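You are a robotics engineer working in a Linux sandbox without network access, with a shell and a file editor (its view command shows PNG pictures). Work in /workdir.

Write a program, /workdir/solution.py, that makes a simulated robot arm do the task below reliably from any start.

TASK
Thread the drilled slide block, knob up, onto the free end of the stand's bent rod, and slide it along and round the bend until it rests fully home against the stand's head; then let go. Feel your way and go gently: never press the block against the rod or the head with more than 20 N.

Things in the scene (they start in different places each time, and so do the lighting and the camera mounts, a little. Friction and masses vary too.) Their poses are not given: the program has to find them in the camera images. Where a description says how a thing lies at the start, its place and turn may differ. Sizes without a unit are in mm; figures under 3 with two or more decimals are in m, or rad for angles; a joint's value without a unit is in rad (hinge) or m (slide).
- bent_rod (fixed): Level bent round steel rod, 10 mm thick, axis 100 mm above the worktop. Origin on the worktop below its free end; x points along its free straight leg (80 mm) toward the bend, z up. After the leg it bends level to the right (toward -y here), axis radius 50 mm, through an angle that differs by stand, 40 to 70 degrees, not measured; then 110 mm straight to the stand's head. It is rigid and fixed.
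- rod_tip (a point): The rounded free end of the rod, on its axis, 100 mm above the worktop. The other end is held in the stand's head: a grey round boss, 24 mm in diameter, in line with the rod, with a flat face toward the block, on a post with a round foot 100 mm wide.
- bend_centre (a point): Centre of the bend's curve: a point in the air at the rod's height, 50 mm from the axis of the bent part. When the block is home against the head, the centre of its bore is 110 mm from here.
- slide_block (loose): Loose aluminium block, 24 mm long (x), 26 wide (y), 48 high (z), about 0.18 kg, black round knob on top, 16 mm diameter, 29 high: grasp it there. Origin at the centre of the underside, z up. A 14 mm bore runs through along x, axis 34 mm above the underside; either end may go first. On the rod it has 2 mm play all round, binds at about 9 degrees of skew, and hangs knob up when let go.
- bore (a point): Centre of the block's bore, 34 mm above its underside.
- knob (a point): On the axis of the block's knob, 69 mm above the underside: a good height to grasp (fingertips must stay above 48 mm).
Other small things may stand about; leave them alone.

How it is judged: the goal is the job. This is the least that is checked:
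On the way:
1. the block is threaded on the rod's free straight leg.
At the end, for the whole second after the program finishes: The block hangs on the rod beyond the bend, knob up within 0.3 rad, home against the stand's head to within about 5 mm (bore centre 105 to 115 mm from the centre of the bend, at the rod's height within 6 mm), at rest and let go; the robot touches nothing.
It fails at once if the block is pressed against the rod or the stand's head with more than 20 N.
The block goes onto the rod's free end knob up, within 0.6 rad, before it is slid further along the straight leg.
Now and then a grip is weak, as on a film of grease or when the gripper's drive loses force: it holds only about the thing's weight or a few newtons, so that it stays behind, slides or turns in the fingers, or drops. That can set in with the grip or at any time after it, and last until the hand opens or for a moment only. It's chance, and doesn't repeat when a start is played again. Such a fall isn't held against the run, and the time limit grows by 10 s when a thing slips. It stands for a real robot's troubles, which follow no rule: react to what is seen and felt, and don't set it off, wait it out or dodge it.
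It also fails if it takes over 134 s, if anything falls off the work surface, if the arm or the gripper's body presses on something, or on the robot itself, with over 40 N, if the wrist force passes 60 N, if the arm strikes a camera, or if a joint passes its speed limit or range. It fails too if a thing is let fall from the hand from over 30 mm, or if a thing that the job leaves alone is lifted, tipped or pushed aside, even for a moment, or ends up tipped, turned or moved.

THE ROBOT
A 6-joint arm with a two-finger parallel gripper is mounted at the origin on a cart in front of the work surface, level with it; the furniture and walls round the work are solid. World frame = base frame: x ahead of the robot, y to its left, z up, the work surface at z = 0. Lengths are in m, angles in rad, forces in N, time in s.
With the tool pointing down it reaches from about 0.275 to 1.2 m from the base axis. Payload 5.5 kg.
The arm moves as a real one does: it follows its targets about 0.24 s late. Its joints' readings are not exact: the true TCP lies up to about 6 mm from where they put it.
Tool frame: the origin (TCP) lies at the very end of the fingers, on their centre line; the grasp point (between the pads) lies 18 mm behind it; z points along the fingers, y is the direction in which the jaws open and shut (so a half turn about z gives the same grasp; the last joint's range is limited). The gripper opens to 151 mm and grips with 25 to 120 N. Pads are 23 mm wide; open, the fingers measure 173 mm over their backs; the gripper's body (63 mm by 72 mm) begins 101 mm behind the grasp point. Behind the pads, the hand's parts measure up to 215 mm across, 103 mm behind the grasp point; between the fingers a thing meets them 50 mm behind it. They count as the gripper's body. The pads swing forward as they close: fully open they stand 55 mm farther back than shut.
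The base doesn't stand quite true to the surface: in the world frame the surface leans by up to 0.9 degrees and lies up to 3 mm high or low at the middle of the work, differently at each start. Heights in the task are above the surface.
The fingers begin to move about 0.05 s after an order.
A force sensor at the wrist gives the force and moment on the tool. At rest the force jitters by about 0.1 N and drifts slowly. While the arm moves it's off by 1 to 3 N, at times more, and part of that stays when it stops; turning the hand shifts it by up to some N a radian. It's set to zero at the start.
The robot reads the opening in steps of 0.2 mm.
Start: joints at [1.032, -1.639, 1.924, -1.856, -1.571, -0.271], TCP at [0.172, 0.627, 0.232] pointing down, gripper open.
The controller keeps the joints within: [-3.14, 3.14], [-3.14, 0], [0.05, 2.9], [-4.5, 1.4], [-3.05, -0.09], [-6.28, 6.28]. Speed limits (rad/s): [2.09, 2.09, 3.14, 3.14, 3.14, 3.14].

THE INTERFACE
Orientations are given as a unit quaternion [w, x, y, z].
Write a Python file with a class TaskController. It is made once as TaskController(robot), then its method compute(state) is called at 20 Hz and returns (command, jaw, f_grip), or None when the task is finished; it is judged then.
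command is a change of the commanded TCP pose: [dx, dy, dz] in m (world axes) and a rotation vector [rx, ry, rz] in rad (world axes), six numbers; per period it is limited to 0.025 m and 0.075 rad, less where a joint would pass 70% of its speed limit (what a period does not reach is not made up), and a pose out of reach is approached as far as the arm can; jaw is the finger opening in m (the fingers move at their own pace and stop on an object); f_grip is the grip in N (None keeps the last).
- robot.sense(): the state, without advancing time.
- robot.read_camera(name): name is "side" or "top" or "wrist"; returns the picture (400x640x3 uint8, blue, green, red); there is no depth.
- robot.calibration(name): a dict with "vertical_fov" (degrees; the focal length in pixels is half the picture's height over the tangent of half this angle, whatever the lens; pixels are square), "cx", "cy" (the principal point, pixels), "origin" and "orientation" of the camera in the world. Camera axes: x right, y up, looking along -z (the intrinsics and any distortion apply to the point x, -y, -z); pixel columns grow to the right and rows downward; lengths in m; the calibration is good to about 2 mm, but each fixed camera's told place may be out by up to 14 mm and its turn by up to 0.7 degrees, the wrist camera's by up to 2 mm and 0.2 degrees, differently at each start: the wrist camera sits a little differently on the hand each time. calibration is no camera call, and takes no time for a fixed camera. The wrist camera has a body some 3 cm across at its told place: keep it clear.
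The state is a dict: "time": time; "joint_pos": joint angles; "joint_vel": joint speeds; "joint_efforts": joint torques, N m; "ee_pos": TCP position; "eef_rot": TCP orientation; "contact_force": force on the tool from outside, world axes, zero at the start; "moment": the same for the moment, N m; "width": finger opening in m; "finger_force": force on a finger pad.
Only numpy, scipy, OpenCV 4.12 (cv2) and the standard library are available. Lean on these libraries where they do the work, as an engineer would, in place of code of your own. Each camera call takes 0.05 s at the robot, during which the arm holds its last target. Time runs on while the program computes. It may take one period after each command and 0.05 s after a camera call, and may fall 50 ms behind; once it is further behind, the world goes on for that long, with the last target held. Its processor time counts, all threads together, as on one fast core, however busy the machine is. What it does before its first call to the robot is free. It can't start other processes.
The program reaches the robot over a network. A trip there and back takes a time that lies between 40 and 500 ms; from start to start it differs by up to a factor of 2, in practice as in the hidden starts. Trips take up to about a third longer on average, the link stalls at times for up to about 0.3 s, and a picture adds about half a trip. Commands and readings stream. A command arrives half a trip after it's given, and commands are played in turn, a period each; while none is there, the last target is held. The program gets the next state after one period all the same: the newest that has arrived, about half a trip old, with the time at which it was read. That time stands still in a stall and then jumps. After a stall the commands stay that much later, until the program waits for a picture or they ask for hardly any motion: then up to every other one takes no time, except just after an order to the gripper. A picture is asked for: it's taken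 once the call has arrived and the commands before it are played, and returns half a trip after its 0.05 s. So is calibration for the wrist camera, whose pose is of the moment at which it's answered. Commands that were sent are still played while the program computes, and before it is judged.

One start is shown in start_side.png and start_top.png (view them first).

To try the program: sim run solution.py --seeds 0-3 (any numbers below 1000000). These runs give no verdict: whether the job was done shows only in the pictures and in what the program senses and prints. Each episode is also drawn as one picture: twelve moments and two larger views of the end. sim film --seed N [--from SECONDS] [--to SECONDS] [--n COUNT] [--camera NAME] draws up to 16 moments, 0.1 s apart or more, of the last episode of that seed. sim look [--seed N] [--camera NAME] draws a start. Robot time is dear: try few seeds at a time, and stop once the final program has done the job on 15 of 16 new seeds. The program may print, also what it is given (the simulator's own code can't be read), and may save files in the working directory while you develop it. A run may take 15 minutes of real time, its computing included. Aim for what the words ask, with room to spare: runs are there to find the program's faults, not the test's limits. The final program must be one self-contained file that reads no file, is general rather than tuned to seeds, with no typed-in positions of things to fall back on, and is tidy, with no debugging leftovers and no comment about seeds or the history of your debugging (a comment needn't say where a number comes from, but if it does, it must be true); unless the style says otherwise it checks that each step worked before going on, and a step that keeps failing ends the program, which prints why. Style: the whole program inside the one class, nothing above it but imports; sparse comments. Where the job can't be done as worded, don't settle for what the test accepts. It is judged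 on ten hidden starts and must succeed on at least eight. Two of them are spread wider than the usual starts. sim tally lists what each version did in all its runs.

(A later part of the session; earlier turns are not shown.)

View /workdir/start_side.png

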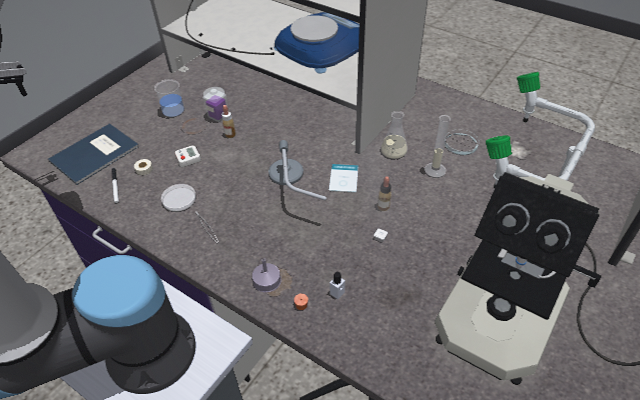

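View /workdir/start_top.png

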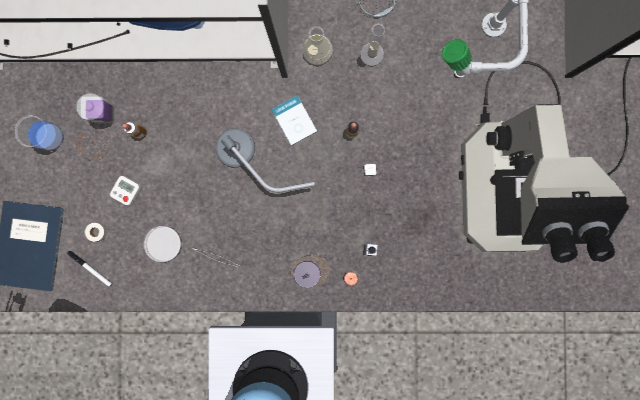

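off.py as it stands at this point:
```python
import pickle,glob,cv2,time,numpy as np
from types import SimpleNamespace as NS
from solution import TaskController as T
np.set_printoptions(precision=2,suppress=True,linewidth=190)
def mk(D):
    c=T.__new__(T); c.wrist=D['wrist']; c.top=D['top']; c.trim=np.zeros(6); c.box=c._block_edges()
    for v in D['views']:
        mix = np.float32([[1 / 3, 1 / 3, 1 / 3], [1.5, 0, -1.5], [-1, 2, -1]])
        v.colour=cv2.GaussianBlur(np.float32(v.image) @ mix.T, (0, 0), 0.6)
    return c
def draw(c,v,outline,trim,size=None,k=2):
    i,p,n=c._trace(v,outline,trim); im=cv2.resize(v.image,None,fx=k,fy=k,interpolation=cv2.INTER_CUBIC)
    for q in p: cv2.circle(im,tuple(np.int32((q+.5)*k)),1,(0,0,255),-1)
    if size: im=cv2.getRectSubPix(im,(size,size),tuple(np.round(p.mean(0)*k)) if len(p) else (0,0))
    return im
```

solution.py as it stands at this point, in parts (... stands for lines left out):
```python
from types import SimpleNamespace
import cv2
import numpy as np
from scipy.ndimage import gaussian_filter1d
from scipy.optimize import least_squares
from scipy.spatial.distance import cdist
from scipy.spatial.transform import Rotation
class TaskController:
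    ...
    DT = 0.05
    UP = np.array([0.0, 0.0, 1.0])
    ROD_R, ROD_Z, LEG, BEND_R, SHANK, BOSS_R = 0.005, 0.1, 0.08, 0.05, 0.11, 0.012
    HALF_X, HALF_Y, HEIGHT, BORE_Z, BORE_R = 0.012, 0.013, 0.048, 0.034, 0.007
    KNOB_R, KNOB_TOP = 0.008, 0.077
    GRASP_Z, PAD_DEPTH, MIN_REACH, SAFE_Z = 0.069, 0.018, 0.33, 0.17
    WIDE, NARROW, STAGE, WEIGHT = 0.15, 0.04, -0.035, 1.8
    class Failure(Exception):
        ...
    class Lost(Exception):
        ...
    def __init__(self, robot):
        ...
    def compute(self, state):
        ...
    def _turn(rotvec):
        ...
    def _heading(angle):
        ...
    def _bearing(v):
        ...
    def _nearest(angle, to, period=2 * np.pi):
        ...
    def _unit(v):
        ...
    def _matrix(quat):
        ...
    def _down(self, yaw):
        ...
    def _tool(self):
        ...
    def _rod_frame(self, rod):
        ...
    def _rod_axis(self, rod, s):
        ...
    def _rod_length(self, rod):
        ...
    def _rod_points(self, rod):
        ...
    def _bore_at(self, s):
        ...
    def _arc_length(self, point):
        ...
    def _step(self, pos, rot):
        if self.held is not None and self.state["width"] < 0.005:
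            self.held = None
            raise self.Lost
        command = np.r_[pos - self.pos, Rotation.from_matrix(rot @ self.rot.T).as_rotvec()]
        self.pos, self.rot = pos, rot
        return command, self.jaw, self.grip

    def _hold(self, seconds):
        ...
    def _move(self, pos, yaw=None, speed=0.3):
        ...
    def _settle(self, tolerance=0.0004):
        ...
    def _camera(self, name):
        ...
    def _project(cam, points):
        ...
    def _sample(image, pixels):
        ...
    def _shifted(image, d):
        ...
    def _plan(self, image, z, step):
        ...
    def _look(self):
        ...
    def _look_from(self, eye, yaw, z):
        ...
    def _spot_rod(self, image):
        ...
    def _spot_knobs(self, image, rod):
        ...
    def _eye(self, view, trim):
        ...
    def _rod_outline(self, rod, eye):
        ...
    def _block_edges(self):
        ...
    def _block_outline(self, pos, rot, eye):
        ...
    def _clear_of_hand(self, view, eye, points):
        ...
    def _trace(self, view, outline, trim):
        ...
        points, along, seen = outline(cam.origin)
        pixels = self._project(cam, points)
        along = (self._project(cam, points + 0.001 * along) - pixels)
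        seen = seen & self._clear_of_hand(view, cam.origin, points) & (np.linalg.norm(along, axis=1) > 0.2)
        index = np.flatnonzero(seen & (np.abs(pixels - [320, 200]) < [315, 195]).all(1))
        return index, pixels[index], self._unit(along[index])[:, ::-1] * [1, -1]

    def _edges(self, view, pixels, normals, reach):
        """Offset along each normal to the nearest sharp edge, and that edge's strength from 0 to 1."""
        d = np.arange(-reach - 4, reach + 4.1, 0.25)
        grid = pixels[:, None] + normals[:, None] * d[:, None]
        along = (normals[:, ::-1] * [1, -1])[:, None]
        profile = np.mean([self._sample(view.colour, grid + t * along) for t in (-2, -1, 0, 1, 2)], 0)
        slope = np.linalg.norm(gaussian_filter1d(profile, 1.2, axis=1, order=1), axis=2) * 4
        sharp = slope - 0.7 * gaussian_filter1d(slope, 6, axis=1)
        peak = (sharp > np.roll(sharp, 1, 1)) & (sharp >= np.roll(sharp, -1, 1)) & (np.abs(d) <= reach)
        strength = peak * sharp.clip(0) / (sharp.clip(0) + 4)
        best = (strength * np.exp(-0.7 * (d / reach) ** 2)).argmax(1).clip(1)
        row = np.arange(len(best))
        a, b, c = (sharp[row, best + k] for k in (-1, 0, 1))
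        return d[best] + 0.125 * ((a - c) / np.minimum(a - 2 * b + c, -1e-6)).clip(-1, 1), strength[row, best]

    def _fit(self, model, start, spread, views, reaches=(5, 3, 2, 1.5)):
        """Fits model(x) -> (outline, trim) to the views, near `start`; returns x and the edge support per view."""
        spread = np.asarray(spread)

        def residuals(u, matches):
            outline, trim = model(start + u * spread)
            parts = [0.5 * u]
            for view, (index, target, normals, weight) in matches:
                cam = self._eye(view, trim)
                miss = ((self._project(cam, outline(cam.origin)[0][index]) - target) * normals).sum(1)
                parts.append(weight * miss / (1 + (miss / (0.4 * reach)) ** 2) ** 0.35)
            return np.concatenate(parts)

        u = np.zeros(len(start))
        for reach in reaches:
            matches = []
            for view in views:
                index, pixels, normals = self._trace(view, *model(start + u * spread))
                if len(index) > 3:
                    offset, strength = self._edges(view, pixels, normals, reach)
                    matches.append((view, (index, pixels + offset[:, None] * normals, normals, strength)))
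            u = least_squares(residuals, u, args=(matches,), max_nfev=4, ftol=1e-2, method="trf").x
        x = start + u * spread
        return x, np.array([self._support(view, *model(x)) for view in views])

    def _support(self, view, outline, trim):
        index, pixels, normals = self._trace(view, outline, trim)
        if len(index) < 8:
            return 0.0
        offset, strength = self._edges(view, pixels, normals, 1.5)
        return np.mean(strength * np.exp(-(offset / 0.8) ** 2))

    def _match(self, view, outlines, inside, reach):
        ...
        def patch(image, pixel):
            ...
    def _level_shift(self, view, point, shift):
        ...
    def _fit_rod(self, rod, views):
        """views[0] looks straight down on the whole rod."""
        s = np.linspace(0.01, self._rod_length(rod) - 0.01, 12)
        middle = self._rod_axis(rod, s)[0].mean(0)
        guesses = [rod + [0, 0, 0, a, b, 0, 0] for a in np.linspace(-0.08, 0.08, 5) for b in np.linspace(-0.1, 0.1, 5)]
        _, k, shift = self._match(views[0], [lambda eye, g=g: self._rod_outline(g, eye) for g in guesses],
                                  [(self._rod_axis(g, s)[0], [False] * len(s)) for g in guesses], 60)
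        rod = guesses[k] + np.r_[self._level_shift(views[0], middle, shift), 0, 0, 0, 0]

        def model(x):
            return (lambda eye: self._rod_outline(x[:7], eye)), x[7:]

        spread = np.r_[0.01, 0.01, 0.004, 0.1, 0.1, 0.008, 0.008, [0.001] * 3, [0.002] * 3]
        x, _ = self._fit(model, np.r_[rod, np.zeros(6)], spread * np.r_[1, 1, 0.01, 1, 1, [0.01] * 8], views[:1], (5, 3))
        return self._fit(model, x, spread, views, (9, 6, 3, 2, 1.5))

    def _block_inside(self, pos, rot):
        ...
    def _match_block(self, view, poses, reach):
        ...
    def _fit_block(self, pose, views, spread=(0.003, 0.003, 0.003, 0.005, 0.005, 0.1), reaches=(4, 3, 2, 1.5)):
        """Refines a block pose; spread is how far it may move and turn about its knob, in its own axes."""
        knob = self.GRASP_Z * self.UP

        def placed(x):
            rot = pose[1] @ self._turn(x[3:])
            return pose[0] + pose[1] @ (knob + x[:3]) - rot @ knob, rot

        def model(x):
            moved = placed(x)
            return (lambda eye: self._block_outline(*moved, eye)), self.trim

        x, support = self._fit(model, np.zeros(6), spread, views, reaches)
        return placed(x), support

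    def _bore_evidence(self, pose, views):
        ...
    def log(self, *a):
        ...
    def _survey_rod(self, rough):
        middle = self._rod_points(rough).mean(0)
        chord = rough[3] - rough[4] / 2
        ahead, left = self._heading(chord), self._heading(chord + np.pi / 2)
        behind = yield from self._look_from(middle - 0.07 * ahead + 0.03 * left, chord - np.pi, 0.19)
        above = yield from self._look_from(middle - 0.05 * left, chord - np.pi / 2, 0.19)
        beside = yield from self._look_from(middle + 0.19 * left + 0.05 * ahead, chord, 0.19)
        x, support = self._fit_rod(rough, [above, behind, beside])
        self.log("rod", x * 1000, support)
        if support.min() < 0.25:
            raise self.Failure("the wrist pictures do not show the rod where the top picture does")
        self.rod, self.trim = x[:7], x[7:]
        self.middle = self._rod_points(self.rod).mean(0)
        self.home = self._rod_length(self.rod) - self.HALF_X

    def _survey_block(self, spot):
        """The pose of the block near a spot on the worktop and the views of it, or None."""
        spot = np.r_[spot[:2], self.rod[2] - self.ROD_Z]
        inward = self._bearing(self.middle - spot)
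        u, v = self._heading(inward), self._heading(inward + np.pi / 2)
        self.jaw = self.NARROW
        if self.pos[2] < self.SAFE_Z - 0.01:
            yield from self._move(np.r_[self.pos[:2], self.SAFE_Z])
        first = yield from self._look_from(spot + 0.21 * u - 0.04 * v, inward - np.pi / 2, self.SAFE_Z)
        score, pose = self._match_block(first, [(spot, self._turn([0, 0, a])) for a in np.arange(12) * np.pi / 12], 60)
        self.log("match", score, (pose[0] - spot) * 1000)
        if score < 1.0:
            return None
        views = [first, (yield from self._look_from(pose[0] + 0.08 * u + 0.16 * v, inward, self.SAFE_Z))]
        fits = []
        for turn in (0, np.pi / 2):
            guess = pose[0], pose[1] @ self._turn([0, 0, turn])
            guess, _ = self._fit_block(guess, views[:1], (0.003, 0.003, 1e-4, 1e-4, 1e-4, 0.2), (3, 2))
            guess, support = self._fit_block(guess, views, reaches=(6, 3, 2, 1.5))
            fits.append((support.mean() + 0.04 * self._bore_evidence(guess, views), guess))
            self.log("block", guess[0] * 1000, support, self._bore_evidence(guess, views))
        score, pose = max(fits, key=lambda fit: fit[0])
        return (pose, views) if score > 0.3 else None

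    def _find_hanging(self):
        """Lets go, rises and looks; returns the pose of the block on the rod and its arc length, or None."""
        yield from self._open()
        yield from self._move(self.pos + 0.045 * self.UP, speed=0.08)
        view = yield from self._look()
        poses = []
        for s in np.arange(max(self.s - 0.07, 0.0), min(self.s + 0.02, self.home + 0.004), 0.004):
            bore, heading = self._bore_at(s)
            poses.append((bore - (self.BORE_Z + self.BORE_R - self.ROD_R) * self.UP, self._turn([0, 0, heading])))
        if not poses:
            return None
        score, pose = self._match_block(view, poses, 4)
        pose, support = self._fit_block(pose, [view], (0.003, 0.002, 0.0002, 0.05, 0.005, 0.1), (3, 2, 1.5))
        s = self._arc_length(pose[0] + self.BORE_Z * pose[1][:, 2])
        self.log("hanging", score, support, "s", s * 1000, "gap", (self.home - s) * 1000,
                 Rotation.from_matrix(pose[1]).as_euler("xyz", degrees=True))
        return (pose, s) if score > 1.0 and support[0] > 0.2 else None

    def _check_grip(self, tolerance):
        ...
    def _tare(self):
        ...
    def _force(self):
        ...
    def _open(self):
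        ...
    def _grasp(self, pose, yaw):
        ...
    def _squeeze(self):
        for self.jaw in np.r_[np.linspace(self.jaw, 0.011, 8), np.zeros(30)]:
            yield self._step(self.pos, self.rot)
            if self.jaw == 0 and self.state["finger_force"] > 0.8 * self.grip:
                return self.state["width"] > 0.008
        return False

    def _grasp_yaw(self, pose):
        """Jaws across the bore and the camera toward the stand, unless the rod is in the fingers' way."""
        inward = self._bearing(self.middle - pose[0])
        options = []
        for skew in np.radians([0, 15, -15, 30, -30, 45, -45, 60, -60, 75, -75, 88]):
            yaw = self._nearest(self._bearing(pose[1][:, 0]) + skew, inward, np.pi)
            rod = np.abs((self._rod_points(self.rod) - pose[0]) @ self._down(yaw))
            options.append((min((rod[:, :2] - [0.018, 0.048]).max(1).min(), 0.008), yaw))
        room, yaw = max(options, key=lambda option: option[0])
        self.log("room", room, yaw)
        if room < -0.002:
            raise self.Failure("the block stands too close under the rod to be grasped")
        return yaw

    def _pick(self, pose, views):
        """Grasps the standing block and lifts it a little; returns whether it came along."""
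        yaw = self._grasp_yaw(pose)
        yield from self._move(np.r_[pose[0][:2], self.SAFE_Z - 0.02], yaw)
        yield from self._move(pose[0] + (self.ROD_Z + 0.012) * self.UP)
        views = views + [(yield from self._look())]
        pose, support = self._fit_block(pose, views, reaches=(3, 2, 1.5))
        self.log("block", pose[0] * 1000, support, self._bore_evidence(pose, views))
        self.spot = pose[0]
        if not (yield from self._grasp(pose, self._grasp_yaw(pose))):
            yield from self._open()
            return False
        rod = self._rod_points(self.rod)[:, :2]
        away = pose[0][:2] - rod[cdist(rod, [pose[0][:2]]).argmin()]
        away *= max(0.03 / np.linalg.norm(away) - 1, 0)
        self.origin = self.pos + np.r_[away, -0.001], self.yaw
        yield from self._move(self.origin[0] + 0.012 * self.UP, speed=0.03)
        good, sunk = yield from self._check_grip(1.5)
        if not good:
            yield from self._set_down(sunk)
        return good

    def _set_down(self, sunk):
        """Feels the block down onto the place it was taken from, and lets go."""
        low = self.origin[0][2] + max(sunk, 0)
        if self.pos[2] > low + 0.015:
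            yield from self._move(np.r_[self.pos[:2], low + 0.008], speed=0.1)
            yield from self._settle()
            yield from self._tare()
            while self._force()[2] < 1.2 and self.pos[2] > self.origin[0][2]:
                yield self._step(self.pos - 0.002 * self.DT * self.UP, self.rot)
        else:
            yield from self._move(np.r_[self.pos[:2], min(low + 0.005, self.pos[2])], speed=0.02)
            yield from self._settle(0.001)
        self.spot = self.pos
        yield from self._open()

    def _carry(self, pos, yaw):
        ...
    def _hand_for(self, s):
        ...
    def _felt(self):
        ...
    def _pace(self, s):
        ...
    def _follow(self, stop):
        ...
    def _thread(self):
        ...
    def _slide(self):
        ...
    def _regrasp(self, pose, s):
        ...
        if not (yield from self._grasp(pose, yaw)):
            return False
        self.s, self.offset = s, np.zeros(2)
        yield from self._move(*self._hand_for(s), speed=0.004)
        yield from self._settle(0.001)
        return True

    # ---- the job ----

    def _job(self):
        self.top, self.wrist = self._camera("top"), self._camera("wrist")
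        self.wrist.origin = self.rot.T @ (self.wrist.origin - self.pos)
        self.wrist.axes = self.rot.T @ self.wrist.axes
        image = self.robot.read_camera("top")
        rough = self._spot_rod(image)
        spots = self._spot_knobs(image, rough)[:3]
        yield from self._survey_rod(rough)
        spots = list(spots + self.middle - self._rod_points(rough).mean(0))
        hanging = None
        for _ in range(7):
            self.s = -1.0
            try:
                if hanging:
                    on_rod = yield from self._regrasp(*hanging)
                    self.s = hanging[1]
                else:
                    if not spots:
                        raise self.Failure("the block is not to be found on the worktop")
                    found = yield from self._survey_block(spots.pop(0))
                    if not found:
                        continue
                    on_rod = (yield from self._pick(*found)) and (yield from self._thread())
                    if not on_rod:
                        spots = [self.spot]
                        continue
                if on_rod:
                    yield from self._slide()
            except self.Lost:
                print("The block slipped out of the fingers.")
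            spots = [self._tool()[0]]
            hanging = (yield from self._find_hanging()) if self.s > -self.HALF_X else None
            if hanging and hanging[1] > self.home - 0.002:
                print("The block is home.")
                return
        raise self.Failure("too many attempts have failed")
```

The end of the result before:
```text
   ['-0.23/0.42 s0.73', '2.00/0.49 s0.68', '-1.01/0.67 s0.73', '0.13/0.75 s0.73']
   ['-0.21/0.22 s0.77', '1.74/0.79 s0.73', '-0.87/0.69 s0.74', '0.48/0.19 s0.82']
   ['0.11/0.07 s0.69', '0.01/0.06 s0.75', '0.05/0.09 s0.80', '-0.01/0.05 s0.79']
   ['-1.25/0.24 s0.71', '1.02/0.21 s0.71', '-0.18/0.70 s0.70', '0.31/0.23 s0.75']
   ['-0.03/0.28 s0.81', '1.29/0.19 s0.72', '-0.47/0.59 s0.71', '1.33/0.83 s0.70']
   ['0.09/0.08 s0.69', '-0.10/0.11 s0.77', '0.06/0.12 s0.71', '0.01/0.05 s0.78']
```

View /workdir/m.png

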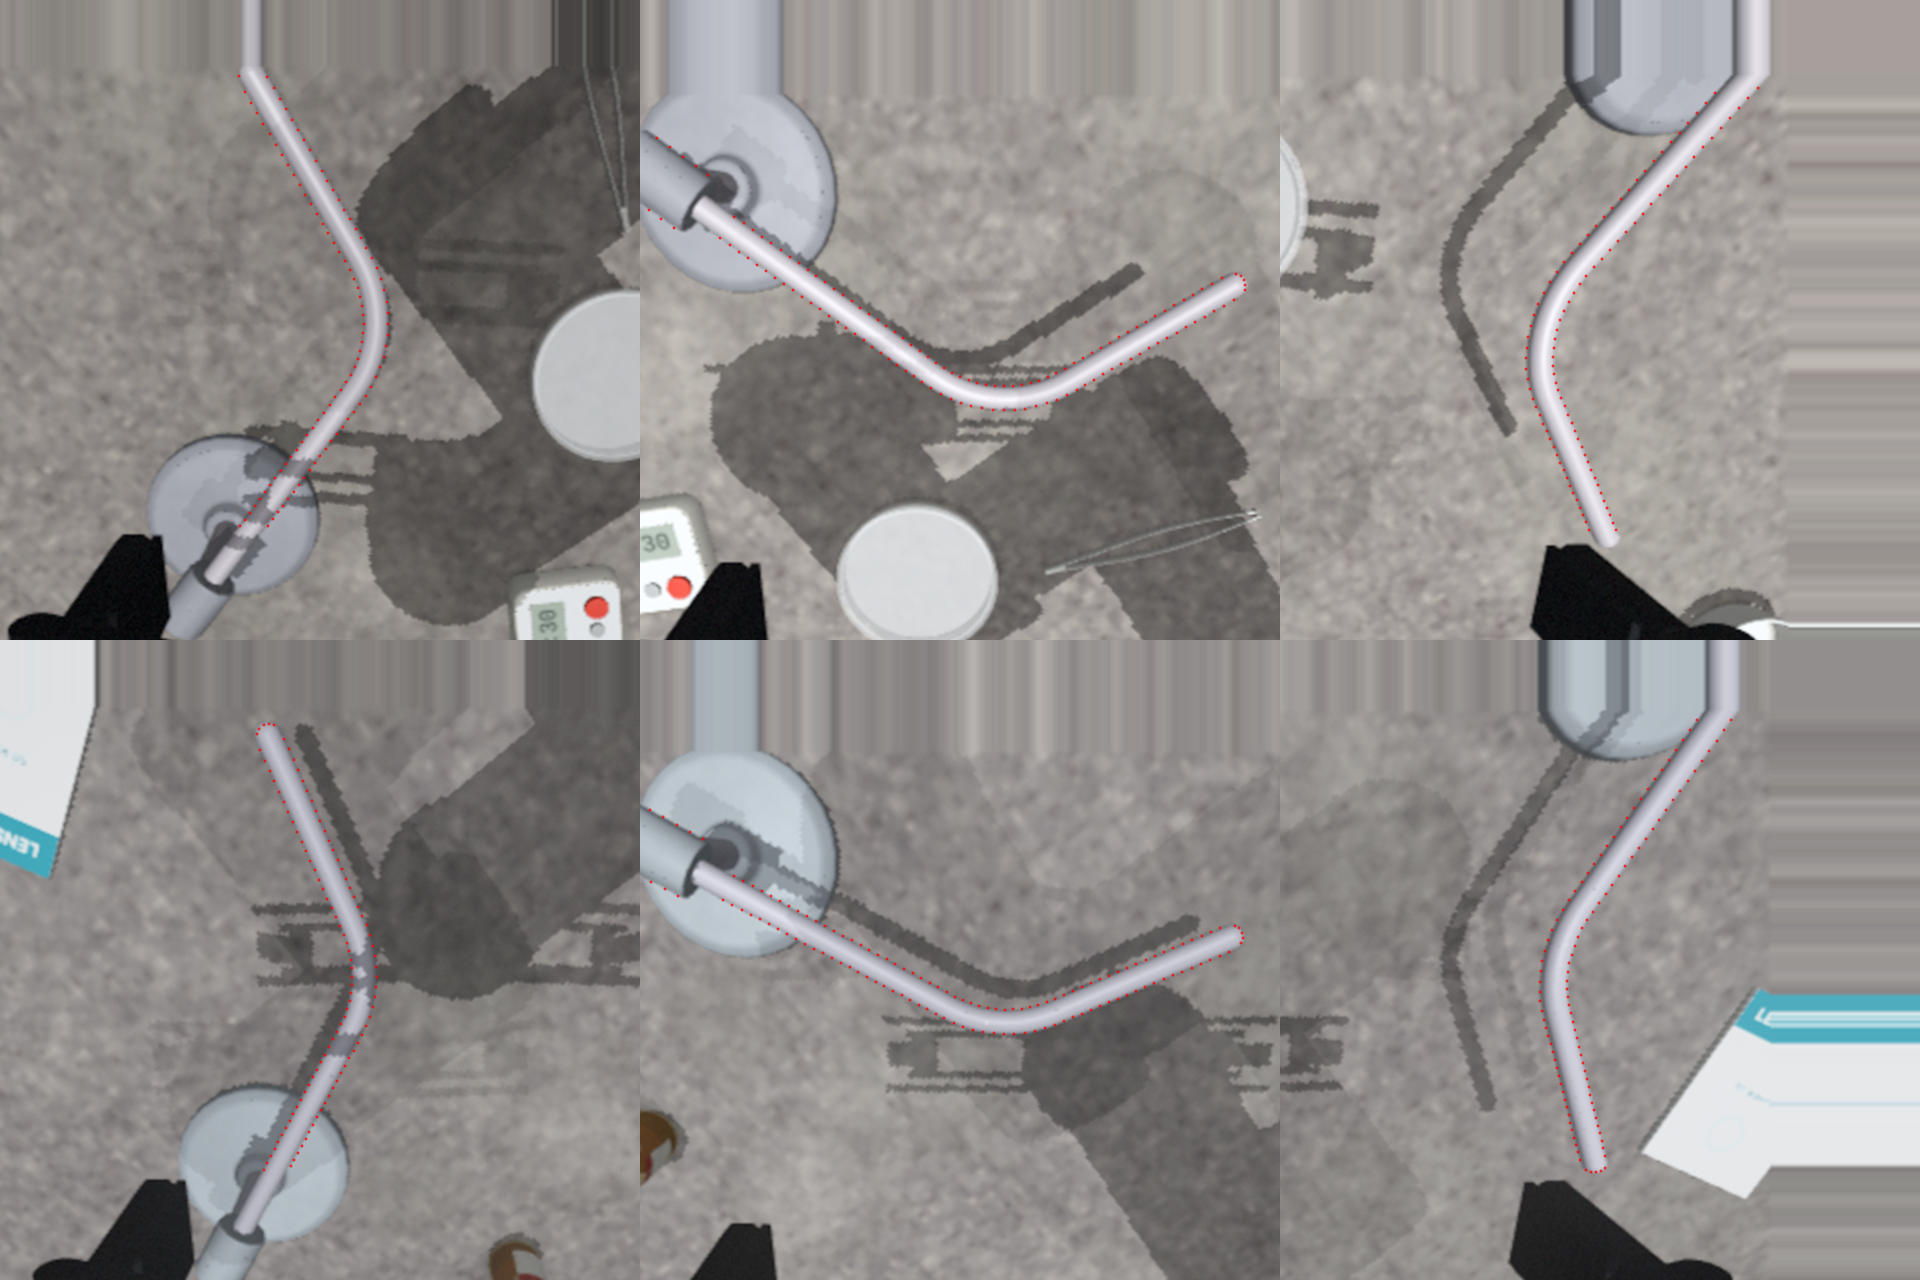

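```bash
cd /workdir; python3 - <<'E'
s=open('solution.py').read()
def rep(a,b):
    global s
    assert s.count(a)==1,(s.count(a),a)
    s=s.replace(a,b)
rep("if support.min() < 0.25:","if support.mean() < 0.3 or support.min() < 0.12:")
rep('''spread is how far it may move and turn about its knob, in its own axes."""''','''spread is how far it may move, and turn about its knob, in world axes."""''')
rep('''            rot = pose[1] @ self._turn(x[3:])
            return pose[0] + pose[1] @ (knob + x[:3]) - rot @ knob, rot''','''            rot = self._turn(x[3:]) @ pose[1]
            return pose[0] + x[:3] + (pose[1] - rot) @ knob, rot''')
rep("(0.003, 0.002, 0.0002, 0.05, 0.005, 0.1)","(0.003, 0.003, 0.0002, 0.015, 0.015, 0.1)")
rep('''        if self.held is not None and self.state["width"] < 0.005:
            self.held = None
            raise self.Lost
''','''        if self.held is not None:
            if self.state["width"] < 0.005:
                self.held = None
                raise self.Lost
            if self.state["width"] > 0.01 and self.state["finger_force"] > 1:
                self.spot = np.array(self.state["ee_pos"])
''')
rep("def _survey_block(self, spot):","def _survey_block(self, spot, fallen):")
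rep('''        score, pose = self._match_block(first, [(spot, self._turn([0, 0, a])) for a in np.arange(12) * np.pi / 12], 60)
''','''        turns = [self._turn([0, 0, a]) for a in np.arange(24) * np.pi / 12]
        poses = [(spot, turn) for turn in turns[:12]]
        if fallen:
            lying = [turn @ self._turn([0, np.pi / 2, 0]) for turn in turns]
            poses += [(spot + self.HALF_X * self.UP - self.BORE_Z * rot[:, 2], rot) for rot in lying]
        score, pose = self._match_block(first, poses, 90 if fallen else 50)
''')
rep('''        views = [first, (yield from self._look_from(pose[0] + 0.08 * u + 0.16 * v, inward, self.SAFE_Z))]''',
'''        spot = pose[0] + self.BORE_Z * pose[1][:, 2]
        views = [first, (yield from self._look_from(spot + 0.08 * u + 0.16 * v, inward, self.SAFE_Z))]''')
rep('''    def _grasp_yaw(self, pose):
        """Jaws across the bore and the camera toward the stand, unless the rod is in the fingers' way."""
        inward = self._bearing(self.middle - pose[0])
        options = []
        for skew in np.radians([0, 15, -15, 30, -30, 45, -45, 60, -60, 75, -75, 88]):
            yaw = self._nearest(self._bearing(pose[1][:, 0]) + skew, inward, np.pi)
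            rod = np.abs((self._rod_points(self.rod) - pose[0]) @ self._down(yaw))
            options.append((min((rod[:, :2] - [0.018, 0.048]).max(1).min(), 0.008), yaw))
''','''    def _room(self, point, yaw, size):
        """Level clearance between the rod and a hand of that half size above the point."""
        rod = np.abs((self._rod_points(self.rod) - point) @ self._down(yaw))
        return (rod[:, :2] - size).max(1).min() - self.ROD_R

    def _grasp_yaw(self, pose):
        """Jaws across the bore and the camera toward the stand, unless the rod is in the fingers' way."""
        inward = self._bearing(self.middle - pose[0])
        options = []
        for skew in np.radians([0, 15, -15, 30, -30, 45, -45, 60, -60, 75, -75, 88]):
            yaw = self._nearest(self._bearing(pose[1][:, 0]) + skew, inward, np.pi)
            options.append((min(self._room(pose[0], yaw, (0.013, 0.043)), 0.008), yaw))
''')
rep('''    def _set_down(self, sunk):''','''    def _stand_up(self, pose):
        """Pinches a lying block's knob just hard enough to let it swivel, and raises it over its lower edge."""
        axis = self._unit(pose[1][:, 2] * [1, 1, 0])
        knob = pose[0] + self.GRASP_Z * pose[1][:, 2]
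        edge = pose[0] - self.HALF_X * self.UP
        yaw = self._nearest(self._bearing(axis), self._bearing(self.middle - knob), np.pi)
        if min(self._room(point, yaw, (0.022, 0.053)) for point in (knob, edge)) < 0:
            raise self.Failure("the block has toppled too close to the rod to be stood up")
        tips = 0.008 * self.UP
        yield from self._move(np.r_[knob[:2], self.SAFE_Z - 0.02], yaw)
        yield from self._move(knob + 0.01 * self.UP, speed=0.2)
        self.jaw = 0.028
        yield from self._move(knob - tips, speed=0.025)
        yield from self._settle(0.001)
        self.jaw = 2 * self.KNOB_R - 0.0006
        for _ in range(2):
            yield from self._hold(1.0)
            self.log("pinch", self.jaw, self.state["finger_force"], self.state["contact_force"])
            self.jaw += (self.state["finger_force"] - 4.0) / 11000
        for t in np.linspace(0, 1, 70):
            a = 0.18 + (np.pi / 2 + 0.03) * t * t * (3 - 2 * t)
            lift = min(self.GRASP_Z * np.sin(a), 0.062)
            yield self._step(edge + self.GRASP_Z * np.cos(a) * axis + lift * self.UP - tips, self.rot)
        yield from self._settle(0.002)
        self.log("stood", self.state["finger_force"], self.state["contact_force"])
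        self.spot = self.pos
        yield from self._open()

    def _set_down(self, sunk):''')
rep("        self.spot = self.pos\n        yield from self._open()\n\n    def _carry","        yield from self._open()\n\n    def _carry")
s=s[:s.index("    # ---- the job ----")]+'''    # ---- the job ----

    def _survey(self):
        """Measures the rod; returns the places where the block may stand."""
        self.top, self.wrist = self._camera("top"), self._camera("wrist")
        self.wrist.origin = self.rot.T @ (self.wrist.origin - self.pos)
        self.wrist.axes = self.rot.T @ self.wrist.axes
        image = self.robot.read_camera("top")
        rough = self._spot_rod(image)
        spots = self._spot_knobs(image, rough)[:4]
        yield from self._survey_rod(rough)
        return spots + self.middle - self._rod_points(rough).mean(0)

    def _fetch(self, spots, fallen):
        """Finds the block on the worktop and threads it; returns whether it is on the rod."""
        for spot in spots:
            found = yield from self._survey_block(spot, fallen)
            if found:
                break
        else:
            raise self.Failure("the block is not to be found on the worktop")
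        pose, views = found
        if pose[1][2, 2] < 0.5:
            print("The block has toppled; standing it up.")
            yield from self._stand_up(pose)
            return False
        return (yield from self._pick(pose, views)) and (yield from self._thread())

    def _job(self):
        spots, hanging = (yield from self._survey()), None
        for attempt in range(6):
            self.s = hanging[1] if hanging else self.STAGE
            try:
                if (yield from self._regrasp(*hanging) if hanging else self._fetch(spots, attempt > 0)):
                    yield from self._slide()
            except self.Lost:
                print("The block slipped out of the fingers.")
            hanging = (yield from self._find_hanging()) if self.s > -self.HALF_X else None
            if hanging and hanging[1] > self.home - 0.002:
                print("The block is home.")
                return
            inward = self._unit((self.middle - self.spot) * [1, 1, 0])
            spots = [self.spot + step * inward for step in (0, -0.09, 0.09)]
        raise self.Failure("the block keeps slipping or sticking")
'''
open('solution.py','w').write(s)
E
cat > topple.py <<'E'
    def _job(self):
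        spots=yield from self._survey()
        for a in ANG:
            pose,views=yield from self._survey_block(spots[0],True)
            self.log('UPRIGHT' if pose[1][2,2]>.5 else 'LYING')
            if pose[1][2,2]>.5:
                if a is None: return
                a=self._nearest(self._bearing(pose[1][:,0]),a,np.pi/2); u=self._heading(a); self.jaw=0.
                yaw=self._nearest(a,1.57,np.pi)
                yield from self._move(pose[0]-.035*u+[0,0,.15],yaw); yield from self._move(pose[0]-.035*u+[0,0,.066]); yield from self._move(pose[0]+.022*u+[0,0,.066],speed=.06); yield from self._hold(.5)
                pose,views=yield from self._survey_block(pose[0],True)
                self.log('UPRIGHT' if pose[1][2,2]>.5 else 'LYING')
            yield from self._stand_up(pose); spots=[self.spot]
E
cat solution.py dev_tail.py topple.py > dev.py; echo "ANG=[3.14,-1.57,1.57,None]" >> dev.py; sim run dev.py --seeds 21
```

```text
seed 21: ran (32.34 s, 1.74 s of it while the program computed)
  peaks (forces smoothed over 0.04 s; joint_speed as a share of its limit): {'wrist_N': 1.76, 'joint_speed': 0.55}
  printed:
    13.8 rod [ 542.94  -82.93   97.17 1329.52  903.1    20.64   16.27    0.03   -1.28   -0.18    1.01    0.82    1.06] [0.33 0.39 0.76]
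    16.8 match 1.3182 [-1.39 -6.89 -0.  ]
    20.3 block [ 525.96 -344.4    -1.53] [0.28 0.43] 3.1028
    20.3 block [ 526.37 -344.69   -0.28] [0.36 0.36] -3.0049
    20.3 UPRIGHT
    27.2 match 1.0004 [-20.17  -7.82  12.  ]
    30.6 block [ 506.88 -347.42   14.27] [0.32 0.12] 1.417
    30.6 block [ 506.78 -347.39   11.58] [0.18 0.18] -1.6434
    Traceback (most recent call last):
      File "/workdir/dev.py", line 841, in compute
        try: o=_Base.compute(self,state)
               ~~~~~~~~~~~~~^^^^^^^^^^^^
      File "/workdir/dev.py", line 43, in compute
        return next(self.steps, None)
      File "/workdir/dev.py", line 864, in _job
        pose,views=yield from self._survey_block(pose[0],True)
        ^^^^^^^^^^
    TypeError: cannot unpack non-iterable NoneType object
    
    /workdir/d/r_2202194.pkl
seed 21 drawn, picture: /workdir/pics/film_16_21.png
1 run
```

```bash
cd /workdir; cat > t4.py <<'E'
from off import *
D=pickle.load(open('d/r_2202194.pkl','rb')); c=mk(D); c.trim=D['trim']; V=D['views']; o=lambda e:c._rod_outline(D['rod'],e)
R=[np.hstack([draw(c,v,o,c.trim,640) for v in V[:3]])]
for v in D['views'][:3]:
    i,p,n=c._trace(v,o,c.trim); d,s=c._edges(v,p,n,3)
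    print('  ',[ '%.2f/%.2f s%.2f'%(np.median(d[m]),np.std(d[m]),s[m].mean()) if m.any() else '-' for m in (i<20,(i>=61)&(i<81),(i>35)&(i<56),(i>96)&(i<117))])
R.append(np.hstack([cv2.getRectSubPix(cv2.resize(v.image,None,fx=5,fy=5,interpolation=cv2.INTER_CUBIC),(480,480),tuple(5*c._project(c._eye(v,c.trim),np.array([.526 if k<2 else .49,-.345,.03])))) for k,v in enumerate(V[3:7])]))
cv2.imwrite('m.png',np.vstack(R))
E
python3 t4.py
```

View /workdir/m.png

```text
   ['-0.06/0.12 s0.71', '2.54/0.14 s0.70', '-1.13/0.94 s0.73', '0.12/0.71 s0.71']
   ['-1.13/0.14 s0.73', '0.76/0.41 s0.77', '1.21/1.37 s0.75', '-0.01/0.64 s0.71']
   ['0.11/0.08 s0.74', '-0.01/0.10 s0.76', '0.06/0.08 s0.81', '0.08/0.08 s0.79']
```

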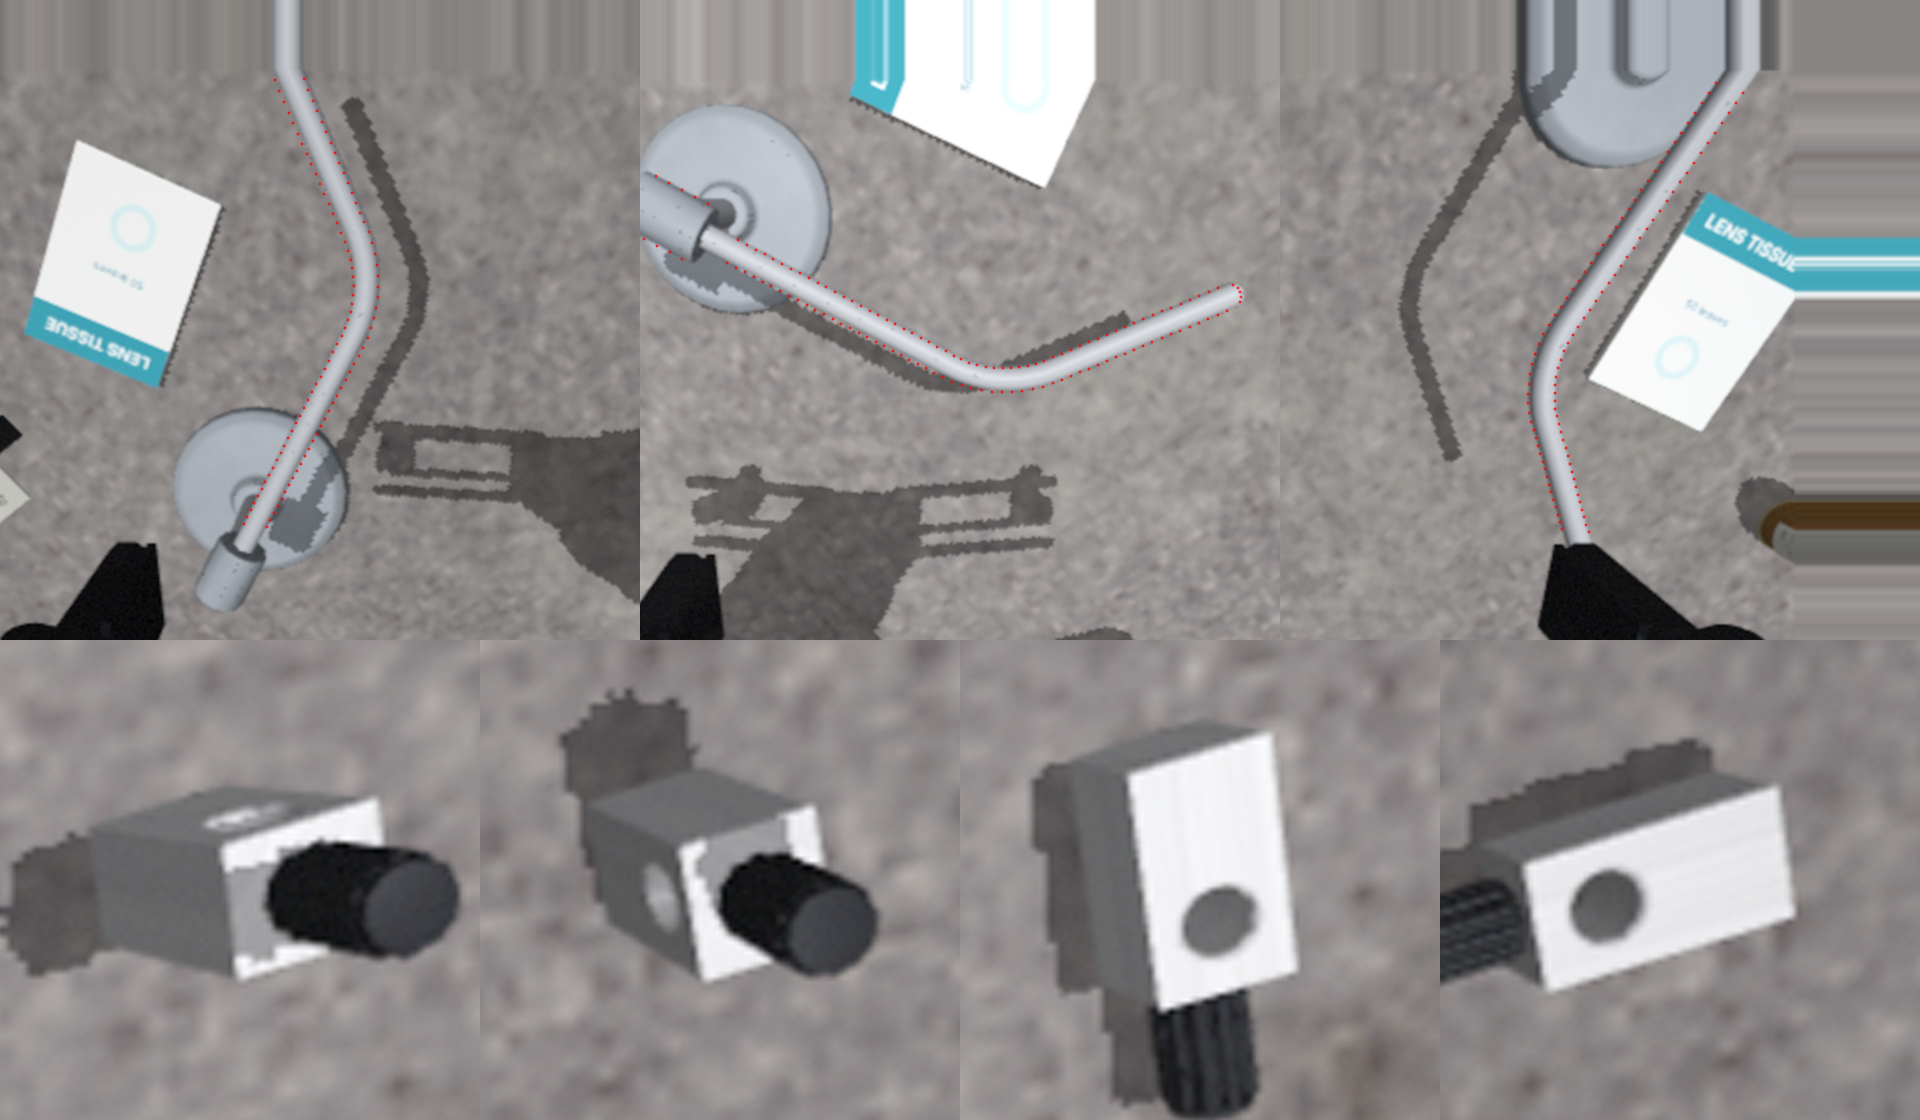

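```bash
cd /workdir; cat > t5.py <<'E'
from off import *
W=np.full((1500,1800,3),255,np.uint8); r=0
for f in ('d/r_2202194.pkl','d/r_2199863.pkl','d/r_2198820.pkl','d/r_2191529.pkl','d/r_2195971.pkl'):
    D=pickle.load(open(f,'rb')); c=mk(D); c.trim=D['trim']; rod=D['rod']
    for k,v in enumerate(D['views'][:3]):
      cam=c._eye(v,c.trim)
      for j,s in enumerate((np.linspace(.03,.06,40),c._rod_length(rod)-np.linspace(.05,.08,40))):
        a,t=c._rod_axis(rod,s); side=c._unit(np.cross(t,a-cam.origin)); d=np.linspace(-.01,.01,150)
        pr=c._sample(np.float32(v.image),c._project(cam,a[:,None]+side[:,None]*d[:,None])).mean(0)
        x0=(k*2+j)*300; y0=r*300
        for e in (.25,.75): cv2.line(W,(x0+int(300*e),y0),(x0+int(300*e),y0+299),(200,200,200))
        cv2.rectangle(W,(x0,y0),(x0+299,y0+299),(0,0,0))
        for y,col in ((pr.mean(1),(0,0,0)),(60+5*(pr[:,0]-pr[:,2]),(255,0,0)),(30+5*(pr[:,1]-pr[:,[0,2]].mean(1)),(0,160,0))):
            cv2.polylines(W,[np.int32(np.c_[x0+np.arange(150)*2,y0+295-y*1.2])],False,col,1,cv2.LINE_AA)
    r+=1
cv2.imwrite('m.png',W)
E
python3 t5.py
```

View /workdir/m.png

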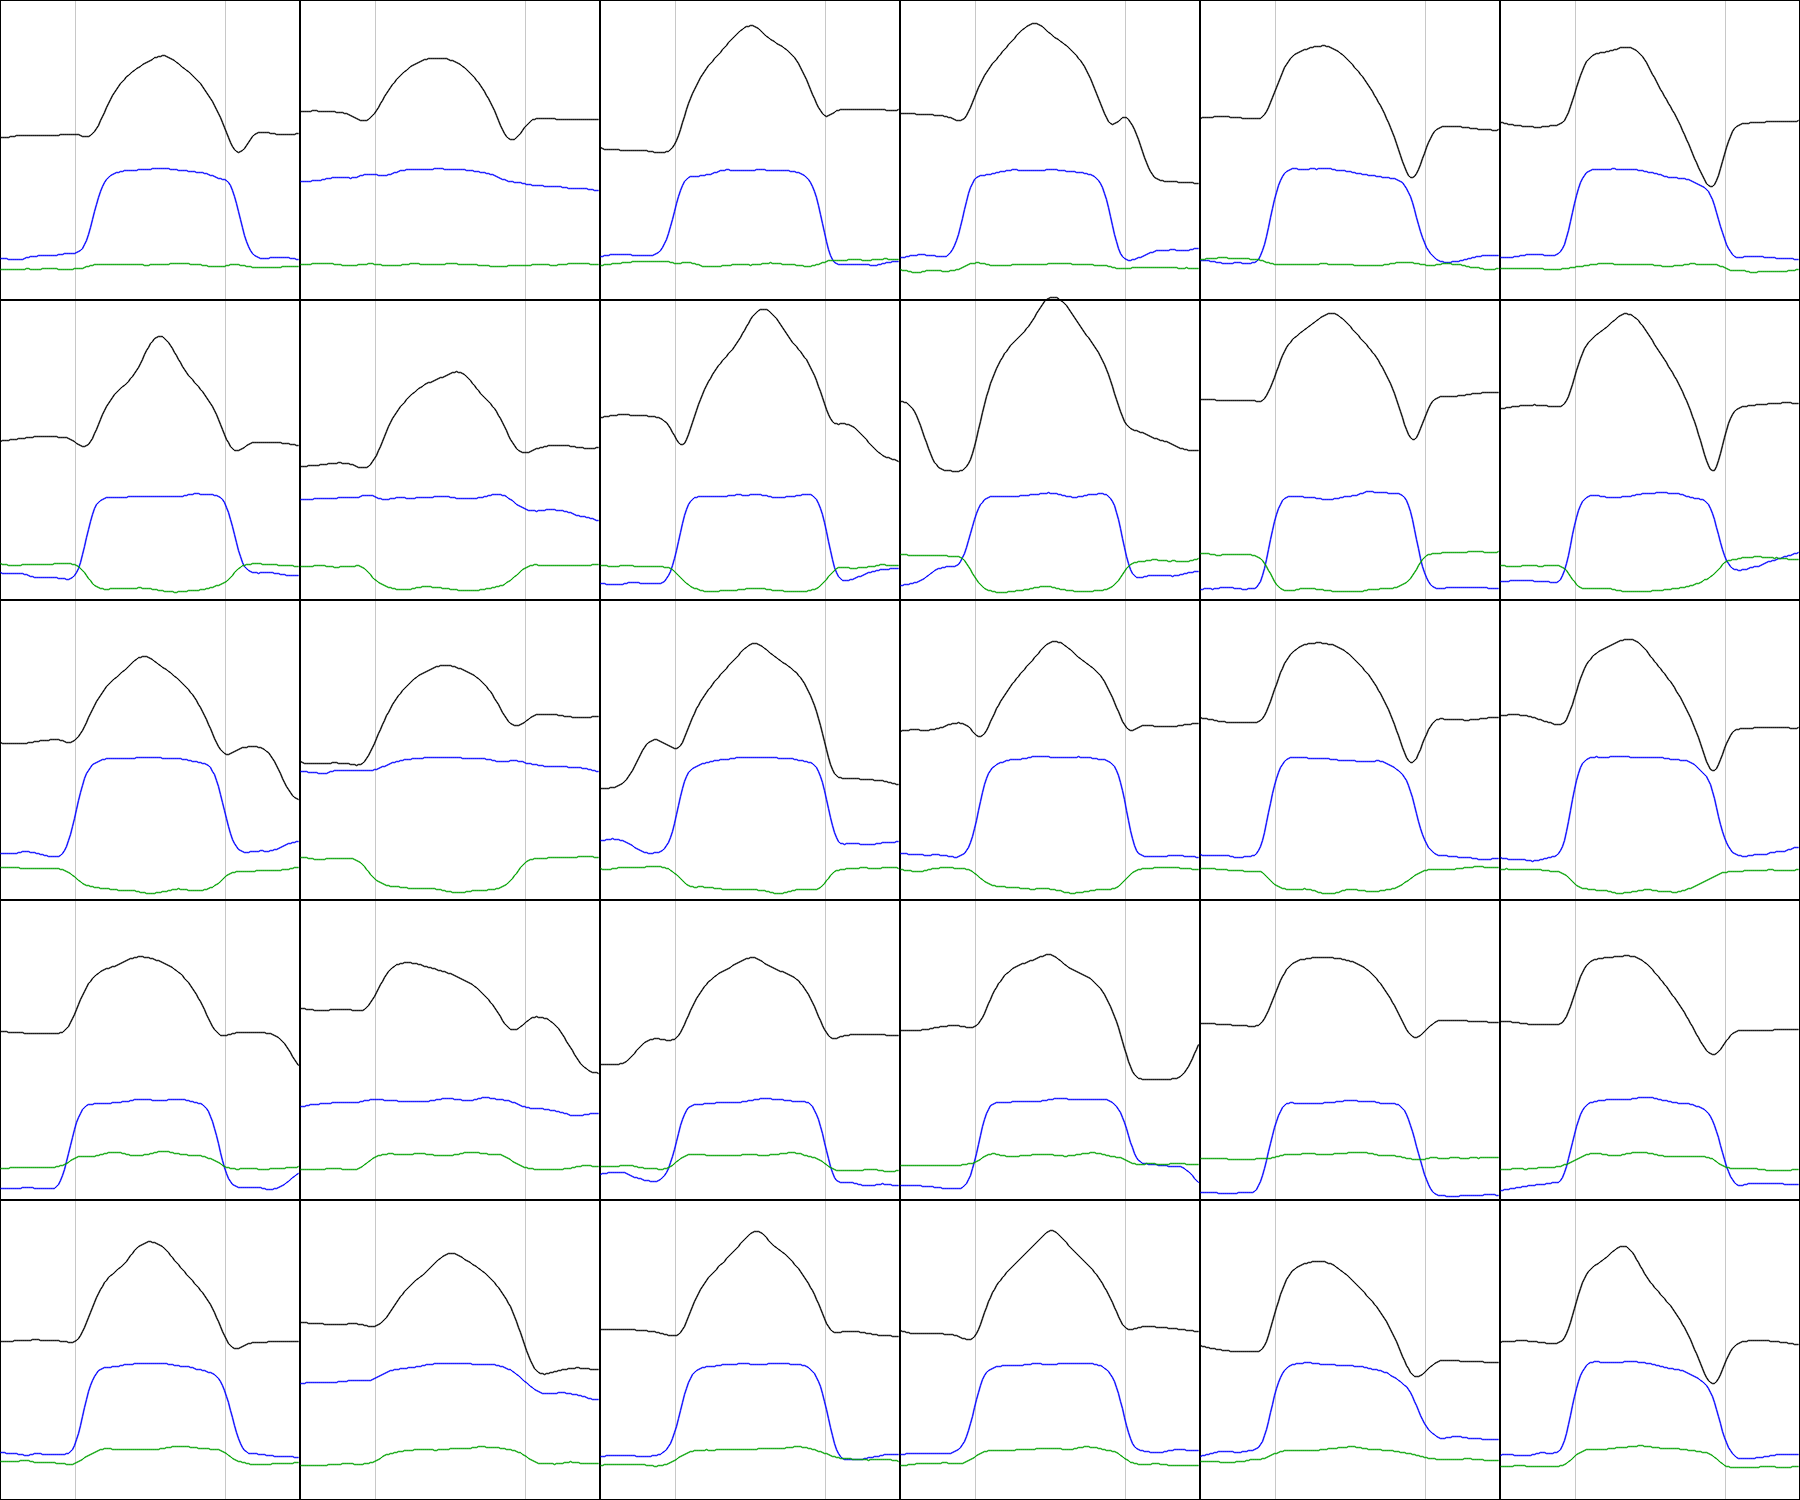

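```bash
cd /workdir; python3 - <<'E'
s=open('solution.py').read()
def rep(a,b):
    global s
    assert s.count(a)==1,(s.count(a),a)
    s=s.replace(a,b)
rep("def _edges(self, view, pixels, normals, reach):","def _edges(self, view, pixels, normals, reach, gain):")
rep("for t in (-2, -1, 0, 1, 2)], 0)\n","for t in (-2, -1, 0, 1, 2)], 0) * gain\n")
rep("def _fit(self, model, start, spread, views, reaches=(5, 3, 2, 1.5)):","def _fit(self, model, start, spread, views, reaches, gain=1.0):")
rep("self._edges(view, pixels, normals, reach)","self._edges(view, pixels, normals, reach, gain)")
rep("self._support(view, *model(x))","self._support(view, *model(x), gain)")
rep("def _support(self, view, outline, trim):","def _support(self, view, outline, trim, gain):")
rep("self._edges(view, pixels, normals, 1.5)","self._edges(view, pixels, normals, 1.5, gain)")
rep("        return self._fit(model, x, spread, views, (9, 6, 3, 2, 1.5))","""        x, _ = self._fit(model, x, spread, views, (9, 6, 3))
        # Shading blurs the rod's outline in brightness but not in hue.
        return self._fit(model, np.r_[x[:5], np.zeros(8)], spread, views, (3, 2, 1.5), np.array([0.15, 2, 1]), x)""")
rep("reaches, gain=1.0):","reaches, gain=1.0, guess=None):")
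rep("        u = np.zeros(len(start))\n","        u = np.zeros(len(start)) if guess is None else (guess - start) / spread\n")
open('solution.py','w').write(s)
E
cat > t6.py <<'E'
from off import *
for f in sorted(glob.glob('d/r_*.pkl')):
    D=pickle.load(open(f,'rb')); c=mk(D); V=D['views']; r=D['rod'].copy(); r[2]=.1; r[5:]=0; r[:2]+=[.012,-.015]; r[3]+=.04
    t=time.process_time(); x,q=c._fit_rod(r,[V[1],V[0],V[2]]); t=time.process_time()-t
    P=lambda r:c._rod_axis(r,np.array([0,.11,.22]))[0][:,2]*1000
    out=[]
    for v in V[:3]:
        i,p,n=c._trace(v,lambda e:c._rod_outline(x[:7],e),x[7:]); d,s=c._edges(v,p,n,2,np.array([.15,2,1]))
        out+=[np.median(d[m]) for m in (i<20,(i>=61)&(i<81))]
    print(f[4:],'%.1fs'%t,q,'dz',P(x[:7])-P(D['rod']),'dxy',(x[:2]-D['rod'][:2])*1000,x[5:]*1000,np.array(out))
E
OMP_NUM_THREADS=1 python3 t6.py
```

```text
2191529.pkl 0.6s [0.64 0.65 0.7 ] dz [1.95 1.93 1.48] dxy [-0.03 -0.22] [15.37  2.68  0.02  0.28  0.12 -0.72  1.26  1.69] [-0.01  0.08 -0.08  0.08 -0.14 -0.05]
2191671.pkl 0.4s [0.65 0.59 0.71] dz [0.22 0.42 0.62] dxy [0.13 0.12] [ 4.87  0.51  0.39 -0.8   0.01  0.94  0.74  0.61] [ 0.16 -0.14 -0.02 -0.01  0.01 -0.04]
2195943.pkl 0.4s [0.67 0.67 0.72] dz [0.61 0.59 0.36] dxy [-0.25 -0.04] [ 4.43  5.88 -0.18 -0.55  0.02  0.79  0.16  2.9 ] [ 0.03  0.02  0.09  0.    0.09 -0.09]
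2195971.pkl 0.4s [0.66 0.61 0.68] dz [0.16 0.37 0.34] dxy [-0.23 -0.16] [ 9.96  7.59 -0.75 -1.45  0.    1.87 -0.12  1.6 ] [-0.01  0.08 -0.06  0.17 -0.2   0.03]
2196050.pkl 0.4s [0.66 0.62 0.66] dz [0.85 0.65 0.49] dxy [-0.01  0.34] [ 2.75 -2.96  0.8  -1.22  0.1   1.82  1.25  0.41] [-0.09  0.1  -0.01  0.06 -0.01  0.03]
2196275.pkl 0.4s [0.69 0.66 0.67] dz [1.99 2.72 3.07] dxy [-0.63  0.36] [ 7.94 -9.47 -0.52 -0.07  0.09 -0.46 -0.76  1.37] [ 0.07  0.08 -0.    0.05 -0.13  0.14]
2198326.pkl 0.4s [0.61 0.59 0.67] dz [0.44 0.74 1.09] dxy [-0.   -0.09] [-3.34 -4.34 -0.12 -0.62  0.01  0.78 -0.62  1.78] [ 0.01  0.03  0.11 -0.02 -0.08 -0.  ]
2198820.pkl 0.4s [0.69 0.66 0.7 ] dz [1.96 1.84 1.55] dxy [-0.44  0.09] [12.58 12.08 -0.57 -0.44  0.11  1.15  0.64  2.74] [-0.05  0.15  0.01  0.07 -0.24  0.04]
2199863.pkl 0.4s [0.66 0.68 0.72] dz [1.63 1.87 1.83] dxy [-0.62 -0.18] [ 7.02 -5.9  -1.3  -1.2   0.06  1.83 -1.09  0.54] [-0.03  0.13 -0.03  0.06 -0.14  0.08]
2199920.pkl 0.4s [0.68 0.68 0.66] dz [0.44 0.45 0.42] dxy [-0.08 -0.28] [ 8.57  5.59 -0.2  -1.11  0.06  1.06  0.22  1.98] [-0.04  0.05 -0.01  0.09 -0.16  0.1 ]
2202194.pkl 0.4s [0.66 0.63 0.69] dz [1.18 1.39 2.03] dxy [-1.16 -0.38] [14.24 14.89 -1.06 -1.01  0.01  1.4  -0.02  2.35] [-0.1   0.18 -0.    0.09 -0.21  0.02]
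```

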